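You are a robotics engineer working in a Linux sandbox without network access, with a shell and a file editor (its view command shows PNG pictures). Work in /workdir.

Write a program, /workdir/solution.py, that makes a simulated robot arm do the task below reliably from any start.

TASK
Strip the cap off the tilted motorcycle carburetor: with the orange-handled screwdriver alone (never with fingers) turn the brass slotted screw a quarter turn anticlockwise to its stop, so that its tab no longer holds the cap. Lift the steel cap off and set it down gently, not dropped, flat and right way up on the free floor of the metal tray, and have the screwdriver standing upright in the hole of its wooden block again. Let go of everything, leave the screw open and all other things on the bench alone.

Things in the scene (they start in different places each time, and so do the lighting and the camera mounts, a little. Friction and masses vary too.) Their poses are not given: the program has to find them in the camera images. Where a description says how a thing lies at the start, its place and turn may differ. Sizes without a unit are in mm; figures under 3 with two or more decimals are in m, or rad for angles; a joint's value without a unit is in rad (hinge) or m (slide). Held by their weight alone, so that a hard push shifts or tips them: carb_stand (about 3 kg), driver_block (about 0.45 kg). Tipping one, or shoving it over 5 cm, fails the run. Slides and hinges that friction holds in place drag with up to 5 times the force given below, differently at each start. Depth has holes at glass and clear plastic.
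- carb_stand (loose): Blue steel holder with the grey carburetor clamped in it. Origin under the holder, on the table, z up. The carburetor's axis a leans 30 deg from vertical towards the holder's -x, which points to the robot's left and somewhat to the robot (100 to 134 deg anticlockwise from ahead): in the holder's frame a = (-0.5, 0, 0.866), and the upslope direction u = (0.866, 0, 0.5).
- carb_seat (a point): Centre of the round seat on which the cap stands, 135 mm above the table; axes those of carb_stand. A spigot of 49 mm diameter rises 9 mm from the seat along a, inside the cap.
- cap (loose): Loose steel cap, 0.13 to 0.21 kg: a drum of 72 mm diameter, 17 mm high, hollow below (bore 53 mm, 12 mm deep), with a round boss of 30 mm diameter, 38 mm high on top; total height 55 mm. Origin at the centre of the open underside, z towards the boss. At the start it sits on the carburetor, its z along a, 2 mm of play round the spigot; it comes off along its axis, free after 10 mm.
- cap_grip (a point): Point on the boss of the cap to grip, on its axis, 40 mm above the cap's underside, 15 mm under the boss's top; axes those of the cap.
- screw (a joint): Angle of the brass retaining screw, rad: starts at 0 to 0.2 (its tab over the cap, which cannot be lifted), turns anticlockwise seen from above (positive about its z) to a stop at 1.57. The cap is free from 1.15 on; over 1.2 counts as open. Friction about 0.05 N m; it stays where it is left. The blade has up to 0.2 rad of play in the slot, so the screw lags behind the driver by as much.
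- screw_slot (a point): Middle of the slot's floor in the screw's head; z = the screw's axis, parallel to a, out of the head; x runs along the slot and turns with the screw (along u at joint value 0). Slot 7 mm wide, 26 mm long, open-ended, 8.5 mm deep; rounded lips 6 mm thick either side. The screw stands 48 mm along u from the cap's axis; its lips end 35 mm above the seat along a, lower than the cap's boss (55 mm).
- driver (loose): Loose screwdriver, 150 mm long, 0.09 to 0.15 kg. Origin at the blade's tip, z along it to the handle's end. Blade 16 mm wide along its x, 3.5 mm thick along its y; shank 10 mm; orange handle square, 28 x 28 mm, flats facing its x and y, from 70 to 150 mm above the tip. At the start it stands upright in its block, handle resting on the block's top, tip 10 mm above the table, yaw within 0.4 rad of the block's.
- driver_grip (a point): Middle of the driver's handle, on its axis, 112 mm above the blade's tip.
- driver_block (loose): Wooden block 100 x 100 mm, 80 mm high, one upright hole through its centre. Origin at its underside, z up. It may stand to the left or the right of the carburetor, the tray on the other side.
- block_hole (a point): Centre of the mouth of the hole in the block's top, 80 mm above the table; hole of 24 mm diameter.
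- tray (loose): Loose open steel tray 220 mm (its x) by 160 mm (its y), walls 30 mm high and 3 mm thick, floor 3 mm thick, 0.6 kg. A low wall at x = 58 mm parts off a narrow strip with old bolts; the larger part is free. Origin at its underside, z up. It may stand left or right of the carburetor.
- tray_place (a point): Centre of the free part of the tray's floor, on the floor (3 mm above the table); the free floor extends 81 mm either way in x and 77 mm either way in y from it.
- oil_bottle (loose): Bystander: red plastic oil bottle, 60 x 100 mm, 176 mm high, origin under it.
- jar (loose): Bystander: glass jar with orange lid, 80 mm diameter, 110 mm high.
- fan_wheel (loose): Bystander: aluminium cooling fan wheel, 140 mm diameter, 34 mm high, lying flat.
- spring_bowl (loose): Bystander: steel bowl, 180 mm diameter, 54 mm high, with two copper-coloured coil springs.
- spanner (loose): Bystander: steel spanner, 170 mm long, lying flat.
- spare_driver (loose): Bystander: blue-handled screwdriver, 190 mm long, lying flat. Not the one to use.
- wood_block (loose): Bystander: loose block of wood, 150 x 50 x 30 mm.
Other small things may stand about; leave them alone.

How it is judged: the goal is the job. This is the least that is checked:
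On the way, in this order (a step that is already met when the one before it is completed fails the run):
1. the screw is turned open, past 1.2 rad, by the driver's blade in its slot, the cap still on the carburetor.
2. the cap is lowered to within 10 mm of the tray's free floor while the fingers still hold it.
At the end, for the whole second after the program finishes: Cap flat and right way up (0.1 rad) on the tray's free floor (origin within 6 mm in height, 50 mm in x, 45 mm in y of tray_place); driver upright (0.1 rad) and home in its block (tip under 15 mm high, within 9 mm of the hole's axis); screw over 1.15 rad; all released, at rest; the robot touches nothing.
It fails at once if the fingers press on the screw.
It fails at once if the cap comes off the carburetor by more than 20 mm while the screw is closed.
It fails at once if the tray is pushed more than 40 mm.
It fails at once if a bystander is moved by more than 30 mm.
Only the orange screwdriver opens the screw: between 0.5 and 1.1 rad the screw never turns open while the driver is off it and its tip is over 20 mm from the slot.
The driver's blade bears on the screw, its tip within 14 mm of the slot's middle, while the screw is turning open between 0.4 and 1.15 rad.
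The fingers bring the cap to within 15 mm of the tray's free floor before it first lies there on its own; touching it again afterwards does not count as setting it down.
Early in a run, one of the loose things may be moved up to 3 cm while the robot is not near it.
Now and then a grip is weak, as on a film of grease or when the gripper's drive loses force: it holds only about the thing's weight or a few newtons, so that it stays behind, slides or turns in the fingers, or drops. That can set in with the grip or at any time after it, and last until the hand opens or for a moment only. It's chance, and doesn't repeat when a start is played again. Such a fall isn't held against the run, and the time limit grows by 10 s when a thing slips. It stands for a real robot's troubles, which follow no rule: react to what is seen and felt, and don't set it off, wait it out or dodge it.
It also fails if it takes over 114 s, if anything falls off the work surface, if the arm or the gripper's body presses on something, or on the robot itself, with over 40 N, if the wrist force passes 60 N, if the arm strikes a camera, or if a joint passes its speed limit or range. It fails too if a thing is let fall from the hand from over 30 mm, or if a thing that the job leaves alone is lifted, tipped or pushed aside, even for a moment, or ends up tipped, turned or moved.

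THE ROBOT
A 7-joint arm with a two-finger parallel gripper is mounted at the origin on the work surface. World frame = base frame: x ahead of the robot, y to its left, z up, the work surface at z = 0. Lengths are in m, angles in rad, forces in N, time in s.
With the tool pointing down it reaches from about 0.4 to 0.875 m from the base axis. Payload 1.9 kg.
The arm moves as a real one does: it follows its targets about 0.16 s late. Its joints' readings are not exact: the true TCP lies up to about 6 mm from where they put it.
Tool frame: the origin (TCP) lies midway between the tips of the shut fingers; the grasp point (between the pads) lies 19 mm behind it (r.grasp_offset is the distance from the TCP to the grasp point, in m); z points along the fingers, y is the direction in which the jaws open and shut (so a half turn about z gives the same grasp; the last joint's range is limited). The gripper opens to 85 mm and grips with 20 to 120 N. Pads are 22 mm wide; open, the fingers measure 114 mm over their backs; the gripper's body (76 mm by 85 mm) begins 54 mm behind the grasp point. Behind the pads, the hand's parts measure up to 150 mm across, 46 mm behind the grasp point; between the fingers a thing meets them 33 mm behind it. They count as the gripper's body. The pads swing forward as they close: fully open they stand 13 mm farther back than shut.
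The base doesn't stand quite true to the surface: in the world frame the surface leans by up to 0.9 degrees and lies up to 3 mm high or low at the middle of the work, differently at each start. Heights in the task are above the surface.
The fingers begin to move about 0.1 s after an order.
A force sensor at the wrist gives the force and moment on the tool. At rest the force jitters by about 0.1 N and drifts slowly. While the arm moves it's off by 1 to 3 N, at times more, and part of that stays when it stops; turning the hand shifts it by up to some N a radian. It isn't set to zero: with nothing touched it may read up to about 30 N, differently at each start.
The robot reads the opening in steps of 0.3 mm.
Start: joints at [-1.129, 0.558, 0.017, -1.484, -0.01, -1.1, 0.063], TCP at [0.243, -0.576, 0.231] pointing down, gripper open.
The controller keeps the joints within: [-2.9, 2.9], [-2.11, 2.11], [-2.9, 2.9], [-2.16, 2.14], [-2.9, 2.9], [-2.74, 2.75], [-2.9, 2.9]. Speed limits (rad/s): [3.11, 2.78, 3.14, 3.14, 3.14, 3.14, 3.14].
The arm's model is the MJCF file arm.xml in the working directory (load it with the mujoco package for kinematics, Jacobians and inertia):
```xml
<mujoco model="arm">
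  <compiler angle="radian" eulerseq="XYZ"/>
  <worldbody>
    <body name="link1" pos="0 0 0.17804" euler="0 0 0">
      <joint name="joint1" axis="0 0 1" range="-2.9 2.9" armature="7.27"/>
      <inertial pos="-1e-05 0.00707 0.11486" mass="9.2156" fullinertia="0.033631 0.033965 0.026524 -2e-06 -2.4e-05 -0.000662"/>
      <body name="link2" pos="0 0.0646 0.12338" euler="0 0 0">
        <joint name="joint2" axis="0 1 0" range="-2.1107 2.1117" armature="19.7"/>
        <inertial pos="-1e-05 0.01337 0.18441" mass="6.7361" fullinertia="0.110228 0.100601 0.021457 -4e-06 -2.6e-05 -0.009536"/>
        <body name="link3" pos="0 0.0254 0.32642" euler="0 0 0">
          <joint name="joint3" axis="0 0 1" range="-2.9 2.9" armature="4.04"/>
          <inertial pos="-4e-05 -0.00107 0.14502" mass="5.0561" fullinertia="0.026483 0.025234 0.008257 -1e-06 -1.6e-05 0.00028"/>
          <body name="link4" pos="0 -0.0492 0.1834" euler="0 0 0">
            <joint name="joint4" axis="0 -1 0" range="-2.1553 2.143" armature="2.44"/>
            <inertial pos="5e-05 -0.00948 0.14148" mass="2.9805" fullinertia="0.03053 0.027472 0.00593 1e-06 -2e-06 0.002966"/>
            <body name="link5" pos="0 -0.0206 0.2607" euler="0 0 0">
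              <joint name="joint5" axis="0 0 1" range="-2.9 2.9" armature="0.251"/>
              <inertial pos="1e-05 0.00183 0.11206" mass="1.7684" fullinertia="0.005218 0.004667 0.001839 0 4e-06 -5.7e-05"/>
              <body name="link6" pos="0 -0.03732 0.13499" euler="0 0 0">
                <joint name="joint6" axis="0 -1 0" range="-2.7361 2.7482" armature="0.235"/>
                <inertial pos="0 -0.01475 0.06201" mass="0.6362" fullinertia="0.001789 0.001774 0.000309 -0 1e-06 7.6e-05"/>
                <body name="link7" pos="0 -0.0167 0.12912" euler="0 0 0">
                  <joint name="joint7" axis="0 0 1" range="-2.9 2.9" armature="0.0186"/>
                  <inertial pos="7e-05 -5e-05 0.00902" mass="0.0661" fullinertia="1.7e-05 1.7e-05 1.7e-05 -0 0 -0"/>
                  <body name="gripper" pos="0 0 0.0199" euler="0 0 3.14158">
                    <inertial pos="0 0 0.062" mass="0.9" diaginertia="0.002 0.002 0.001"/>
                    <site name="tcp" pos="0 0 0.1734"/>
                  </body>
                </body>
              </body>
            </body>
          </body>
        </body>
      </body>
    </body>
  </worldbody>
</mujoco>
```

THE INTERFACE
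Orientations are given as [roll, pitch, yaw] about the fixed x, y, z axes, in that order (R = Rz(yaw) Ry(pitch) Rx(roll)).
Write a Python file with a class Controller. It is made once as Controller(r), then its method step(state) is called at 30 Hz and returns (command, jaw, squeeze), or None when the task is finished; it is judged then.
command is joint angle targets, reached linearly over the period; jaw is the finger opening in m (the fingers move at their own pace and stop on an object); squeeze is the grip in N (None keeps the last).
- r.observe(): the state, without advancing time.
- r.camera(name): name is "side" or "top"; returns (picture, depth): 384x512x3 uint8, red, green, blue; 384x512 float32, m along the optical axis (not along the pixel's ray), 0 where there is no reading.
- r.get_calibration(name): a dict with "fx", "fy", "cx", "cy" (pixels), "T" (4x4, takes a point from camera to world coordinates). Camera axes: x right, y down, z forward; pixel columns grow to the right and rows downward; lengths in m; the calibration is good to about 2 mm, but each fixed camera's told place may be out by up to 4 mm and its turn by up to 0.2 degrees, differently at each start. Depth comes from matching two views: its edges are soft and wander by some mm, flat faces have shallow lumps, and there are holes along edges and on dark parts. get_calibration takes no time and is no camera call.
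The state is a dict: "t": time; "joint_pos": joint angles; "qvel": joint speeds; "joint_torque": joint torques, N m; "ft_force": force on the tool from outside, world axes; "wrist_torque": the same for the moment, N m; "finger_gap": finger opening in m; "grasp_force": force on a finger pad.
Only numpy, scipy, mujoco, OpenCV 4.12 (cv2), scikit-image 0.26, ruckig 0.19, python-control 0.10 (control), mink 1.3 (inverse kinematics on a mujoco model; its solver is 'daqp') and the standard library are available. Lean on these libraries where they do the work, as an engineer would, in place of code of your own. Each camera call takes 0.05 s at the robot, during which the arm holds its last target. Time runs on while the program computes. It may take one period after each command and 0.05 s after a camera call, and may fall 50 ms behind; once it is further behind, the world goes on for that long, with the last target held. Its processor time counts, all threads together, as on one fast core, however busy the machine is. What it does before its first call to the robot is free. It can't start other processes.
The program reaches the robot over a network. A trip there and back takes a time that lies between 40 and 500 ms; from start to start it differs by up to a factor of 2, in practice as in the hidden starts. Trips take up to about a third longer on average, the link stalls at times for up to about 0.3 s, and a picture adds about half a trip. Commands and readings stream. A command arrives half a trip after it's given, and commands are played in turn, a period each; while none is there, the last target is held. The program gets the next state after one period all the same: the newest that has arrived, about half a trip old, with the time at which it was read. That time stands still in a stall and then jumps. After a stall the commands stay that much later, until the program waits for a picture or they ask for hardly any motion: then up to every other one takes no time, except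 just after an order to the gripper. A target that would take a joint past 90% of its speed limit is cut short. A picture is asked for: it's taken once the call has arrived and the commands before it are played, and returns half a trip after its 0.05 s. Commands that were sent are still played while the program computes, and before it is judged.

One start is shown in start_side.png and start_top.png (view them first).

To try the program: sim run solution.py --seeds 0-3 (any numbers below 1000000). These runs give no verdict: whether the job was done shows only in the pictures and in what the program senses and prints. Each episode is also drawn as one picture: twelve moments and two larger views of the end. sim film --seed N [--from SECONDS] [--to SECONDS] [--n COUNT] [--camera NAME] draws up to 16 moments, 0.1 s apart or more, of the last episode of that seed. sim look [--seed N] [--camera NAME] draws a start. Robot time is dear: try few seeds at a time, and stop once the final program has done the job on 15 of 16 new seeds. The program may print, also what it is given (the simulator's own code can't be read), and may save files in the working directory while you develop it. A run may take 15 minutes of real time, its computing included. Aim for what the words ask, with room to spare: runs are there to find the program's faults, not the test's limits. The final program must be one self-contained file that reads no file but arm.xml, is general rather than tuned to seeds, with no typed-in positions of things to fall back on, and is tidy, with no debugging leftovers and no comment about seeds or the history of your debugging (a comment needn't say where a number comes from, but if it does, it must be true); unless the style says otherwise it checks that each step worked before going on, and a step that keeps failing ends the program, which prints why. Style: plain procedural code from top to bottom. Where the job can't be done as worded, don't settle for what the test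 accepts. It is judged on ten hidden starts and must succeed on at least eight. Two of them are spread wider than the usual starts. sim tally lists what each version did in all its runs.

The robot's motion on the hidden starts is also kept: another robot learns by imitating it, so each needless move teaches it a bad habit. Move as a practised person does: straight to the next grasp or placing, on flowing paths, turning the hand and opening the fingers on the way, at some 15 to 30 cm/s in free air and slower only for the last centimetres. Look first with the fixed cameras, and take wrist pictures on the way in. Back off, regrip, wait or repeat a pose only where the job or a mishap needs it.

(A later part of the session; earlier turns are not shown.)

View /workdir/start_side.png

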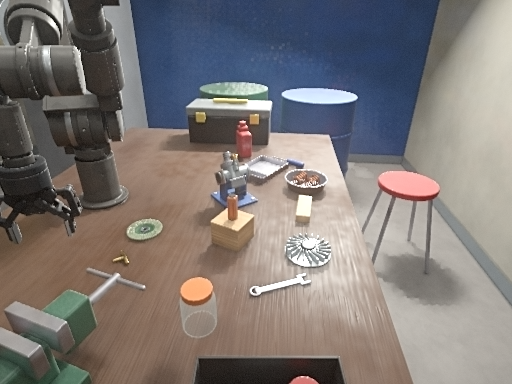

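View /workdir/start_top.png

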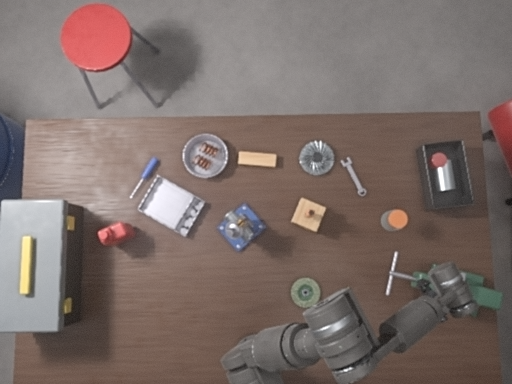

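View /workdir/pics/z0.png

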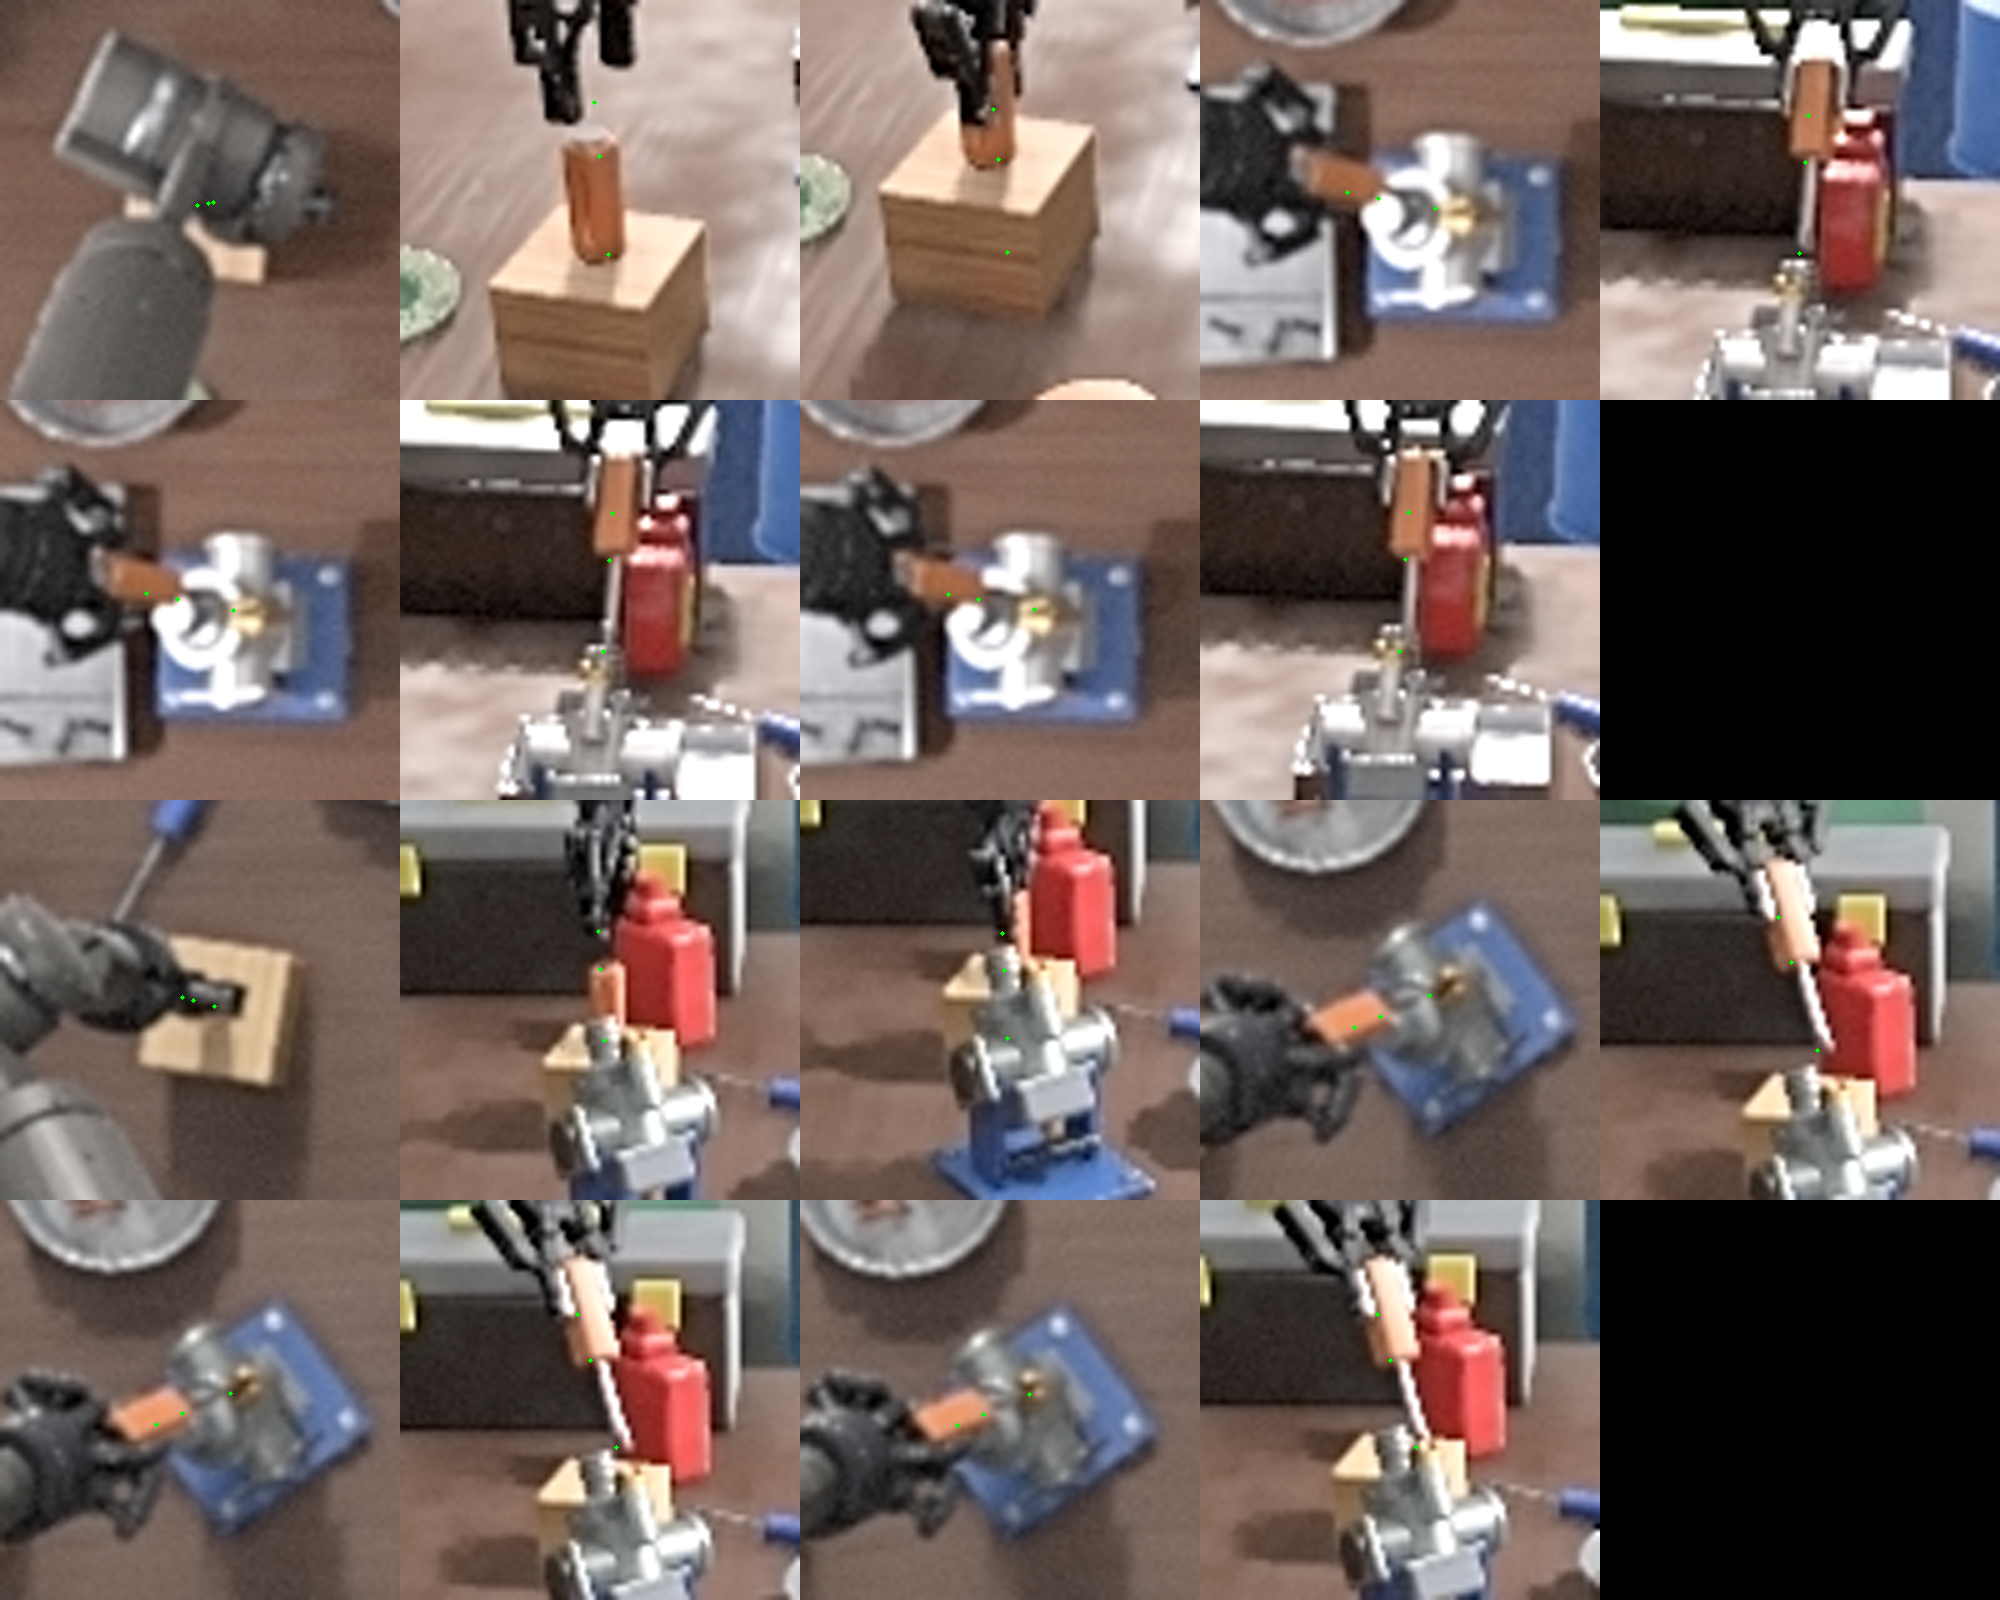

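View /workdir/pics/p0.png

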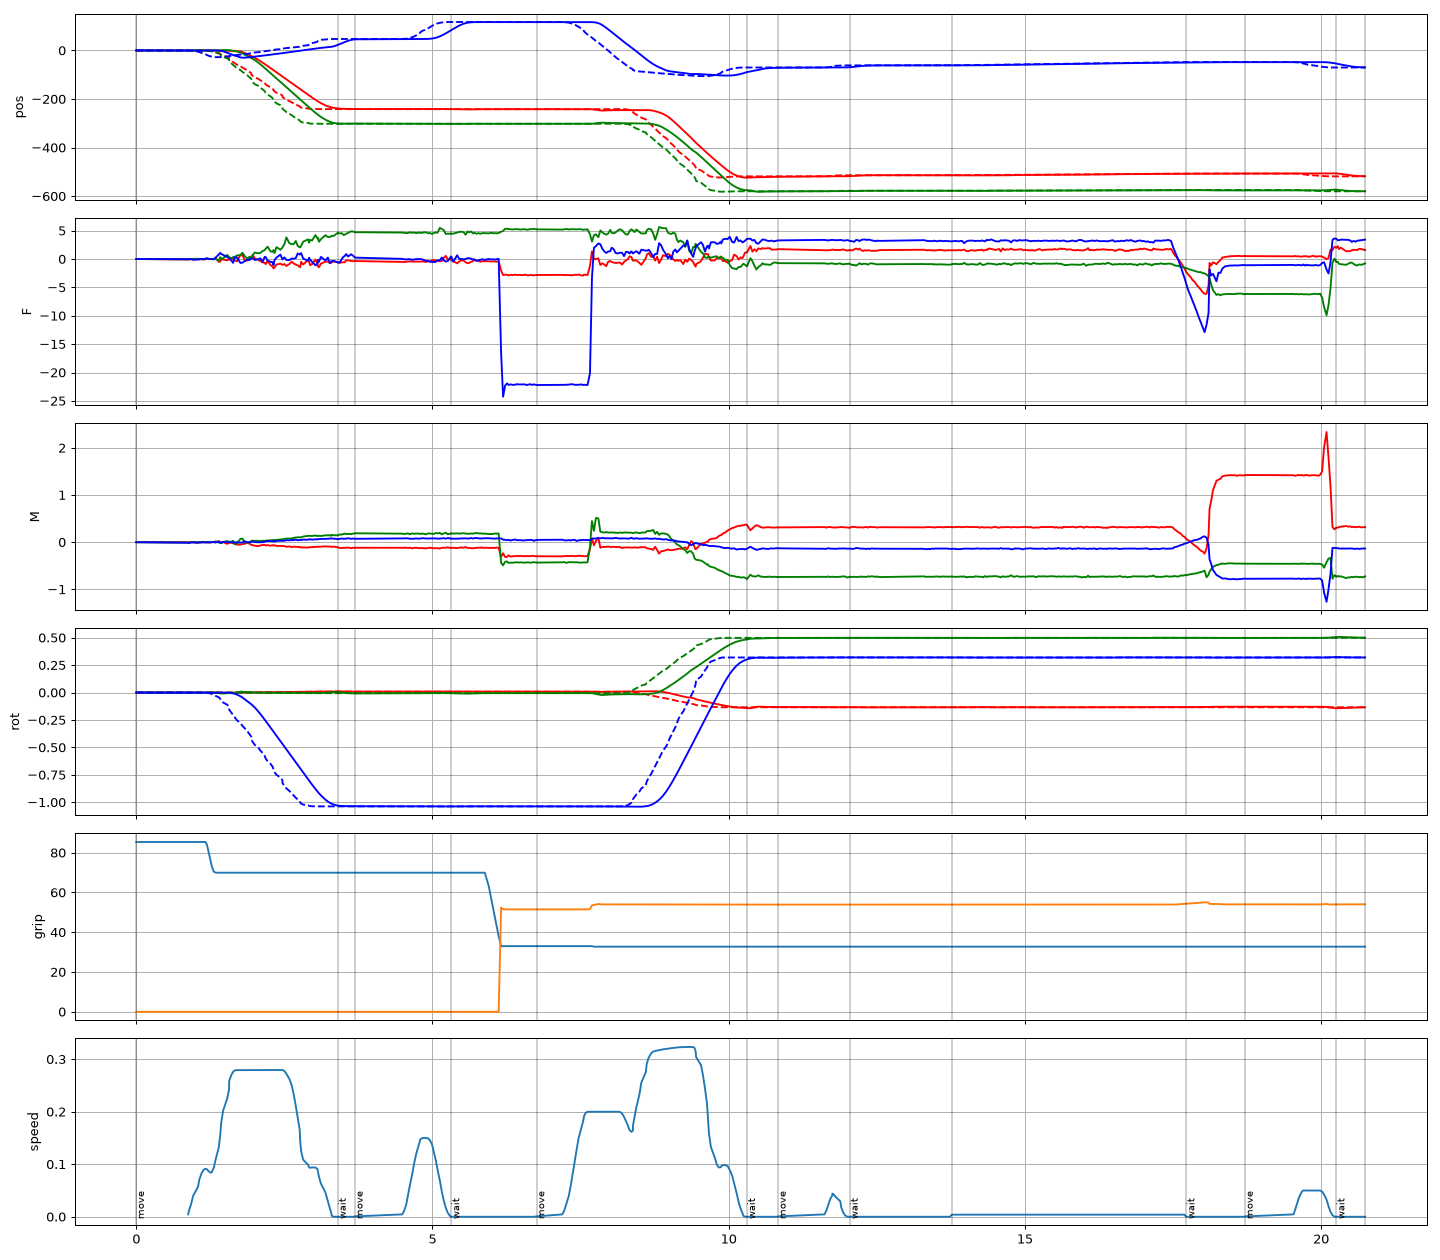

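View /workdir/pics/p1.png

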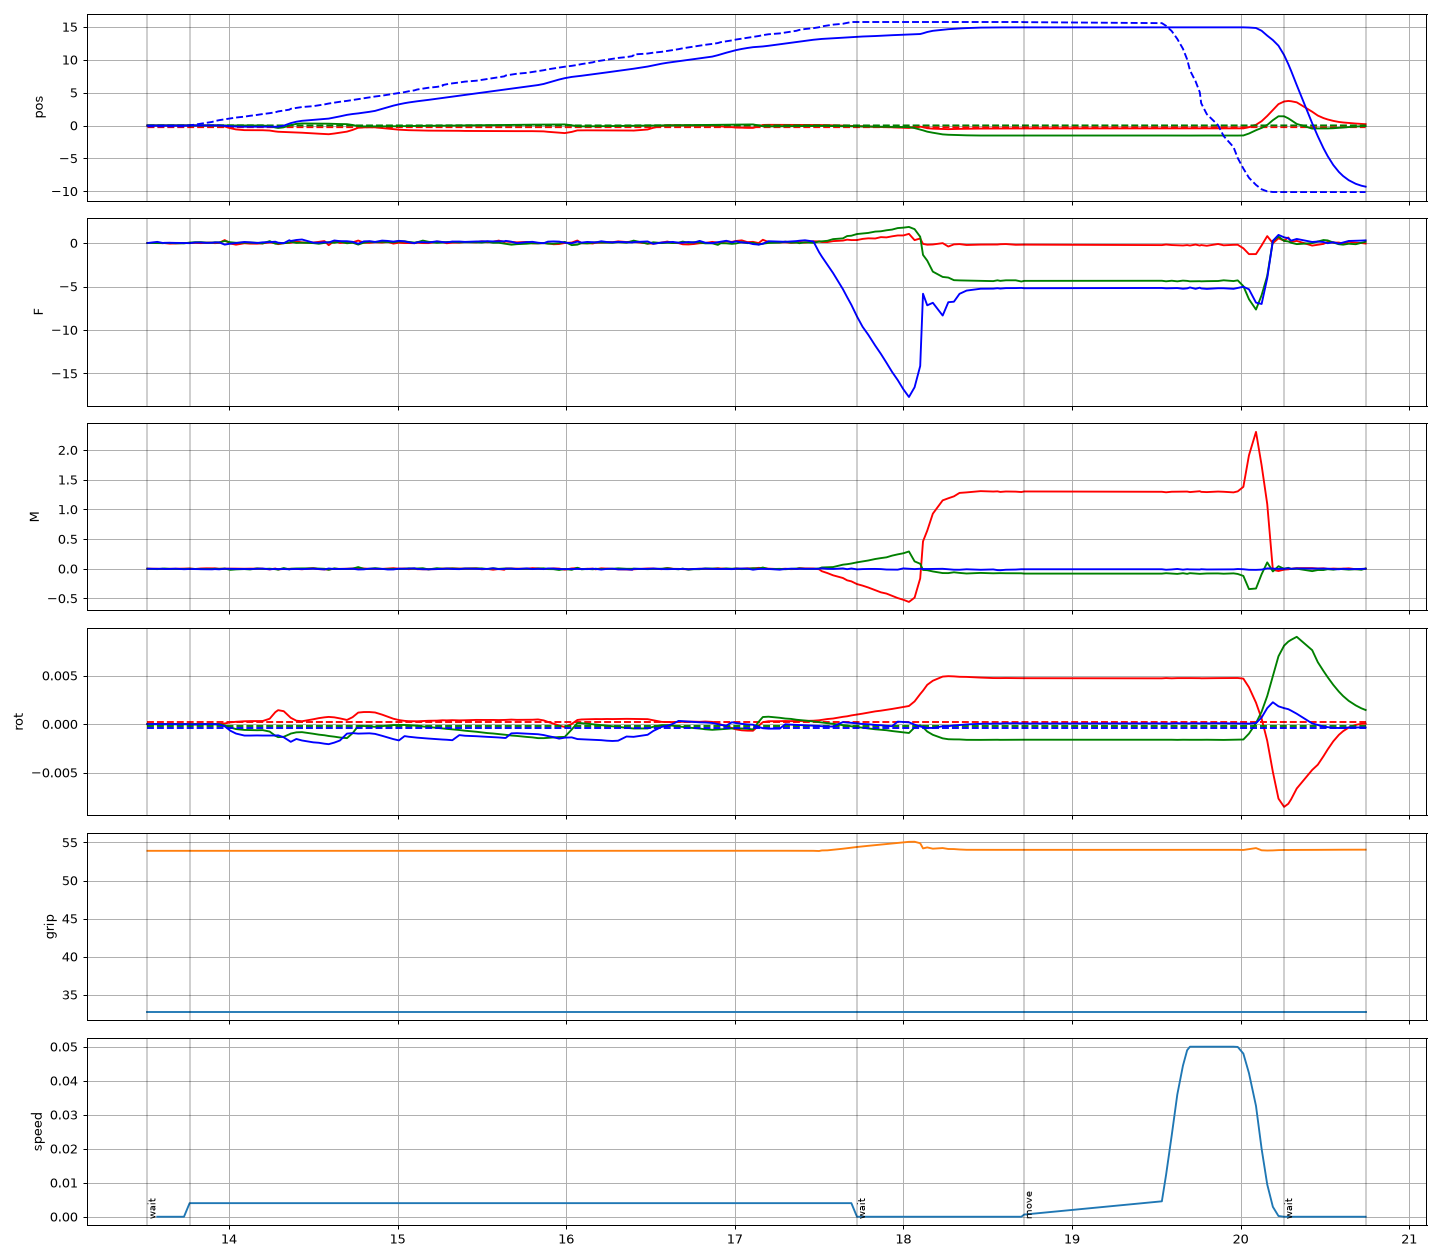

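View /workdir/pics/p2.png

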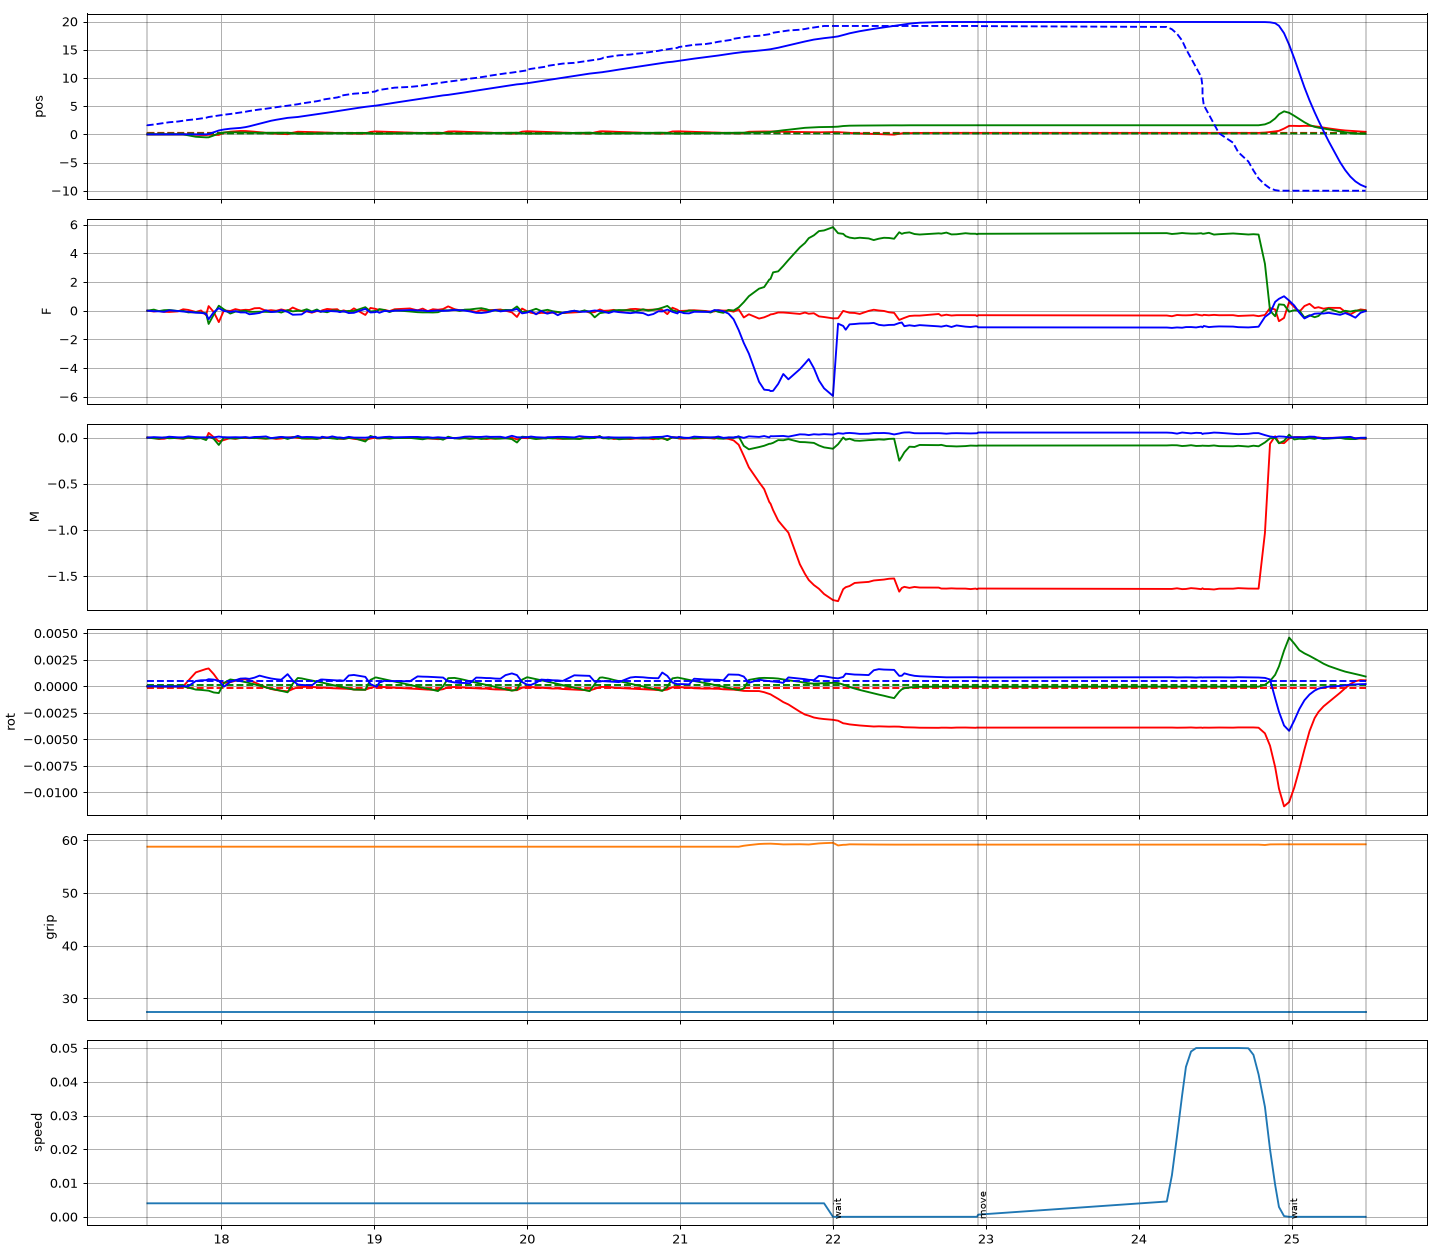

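```bash
cd /workdir; cat > t3.py <<'E'
from per import *
from common import load
import pickle
from scipy.ndimage import gaussian_filter
res=pickle.load(open('data/res.pk','rb')); ims=[]
for i in range(12):
    D=load(i); table,(p,b,tr)=res[i]; out=[]
    for k in range(3):
        top=make_view(D[f'top_im{k}'],D[f'top_d{k}'],D['top_K'],D['top_T']); side=make_view(D[f'side_im{k}'],D[f'side_d{k}'],D['side_K'],D['side_T'])
        g=np.arange(-.04,.0401,.002); G=np.stack(np.meshgrid(g,g,indexing='ij'),-1)
        a=np.log(sample(top,top.rgb[...,1],on_table(table,placed(b,G),.08),3)+1)
        gx,gy=abs(a[2:,1:-1]-a[:-2,1:-1]),abs(a[1:-1,2:]-a[1:-1,:-2])
        P=cloud(side); h=heights(side,table); r=P[...,:2]-b[:2]
        m=(np.linalg.norm(r,axis=-1)<.06)&(h>.11)&(h<.15)
        R,Gc,B=np.moveaxis(side.rgb,-1,0); o=np.minimum(R-Gc,2*(Gc-B))
        m2=m&(o>35)
        out+=[round(np.percentile(gy,40)/np.percentile(gx,40),2),m.sum(),m2.sum(),np.round(np.median(r[m2],0)*1e3,1)]
    # tray strip
    def rough(s):
        G=np.stack(np.meshgrid(np.linspace(.068,.098,12)*s,np.linspace(-.06,.06,40)),-1)
        a=np.log(sample(top,top.rgb[...,1],on_table(table,placed(tr,G),.005))+1); return abs(np.diff(a,axis=0)).mean()
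    print(i,*out,round(rough(1),3),round(rough(-1),3))
    u,v=project(side,on_table(table,b[:2],.12)).astype(int); sl=np.s_[v-20:v+20,u-20:u+20]
    d0=side.depth[sl]; ref=((on_table(table,b[:2],.12)-side.eye)@side.R)[2]
    z=cv2.applyColorMap(np.clip((d0-ref+.05)/.15*255,0,255).astype(np.uint8),cv2.COLORMAP_TURBO); z[d0==0]=0
    ims.append(np.hstack([cv2.resize(x,None,fx=6,fy=6,interpolation=cv2.INTER_NEAREST) for x in (D['side_im2'][sl][...,::-1],z,cv2.applyColorMap(np.clip(o[sl]*2.5,0,255).astype(np.uint8),cv2.COLORMAP_TURBO))]))
cv2.imwrite('pics/z0.png',np.vstack([np.hstack(ims[2*k:2*k+2]) for k in range(6)]))
E
python t3.py
```

View /workdir/pics/z0.png

```text
0 1.74 116 110 [  5.  -23.8] 1.76 110 107 [  5.7 -24.9] 1.77 105 104 [  5.7 -23.3] 0.015 0.051
1 1.59 28 14 [  2.2 -11. ] 1.53 43 17 [  2.1 -13.5] 1.59 44 22 [  2.3 -13.2] 0.013 0.077
2 1.25 110 104 [ 2.8 -7.7] 1.33 100 100 [ 3.1 -7.4] 1.26 113 110 [ 0.7 -7.7] 0.018 0.079
3 1.61 123 120 [ -0.2 -13.3] 1.58 122 120 [ -1.  -13.1] 1.58 117 114 [  0.9 -13.5] 0.076 0.008
4 1.63 37 36 [ 10.3 -21.1] 1.52 37 37 [ 10.  -19.3] 1.71 37 37 [ 13.9 -19.7] 0.063 0.013
5 1.95 67 67 [ 7.1 -4.5] 1.83 72 70 [ 7.8 -4.2] 1.72 79 78 [ 9.2 -3.5] 0.072 0.006
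6 1.32 124 121 [  5.  -20.6] 1.39 128 122 [  3.1 -20.6] 1.31 135 127 [  6.1 -21.7] 0.014 0.075
7 1.81 46 46 [-2.1 -8.4] 1.86 48 47 [-2.8 -7.8] 1.85 53 49 [ -4.2 -10.7] 0.019 0.082
8 1.71 123 111 [  6.  -23.9] 1.44 133 112 [  4.7 -23.6] 1.6 117 105 [  6.  -24.5] 0.013 0.075
9 1.48 142 140 [  0.5 -13.9] 1.61 144 142 [ -0.5 -14.7] 1.52 134 131 [  0.6 -14.5] 0.073 0.014
10 1.53 32 3 [ 3.9 -4.3] 1.4 34 3 [ 2.4 -3. ] 1.35 36 1 [1.7 0.6] 0.011 0.062
11 1.32 41 8 [10.5 -5.3] 1.22 31 7 [ 6.3 -2.6] 1.2 34 11 [ 6.6 -5.2] 0.012 0.084
```

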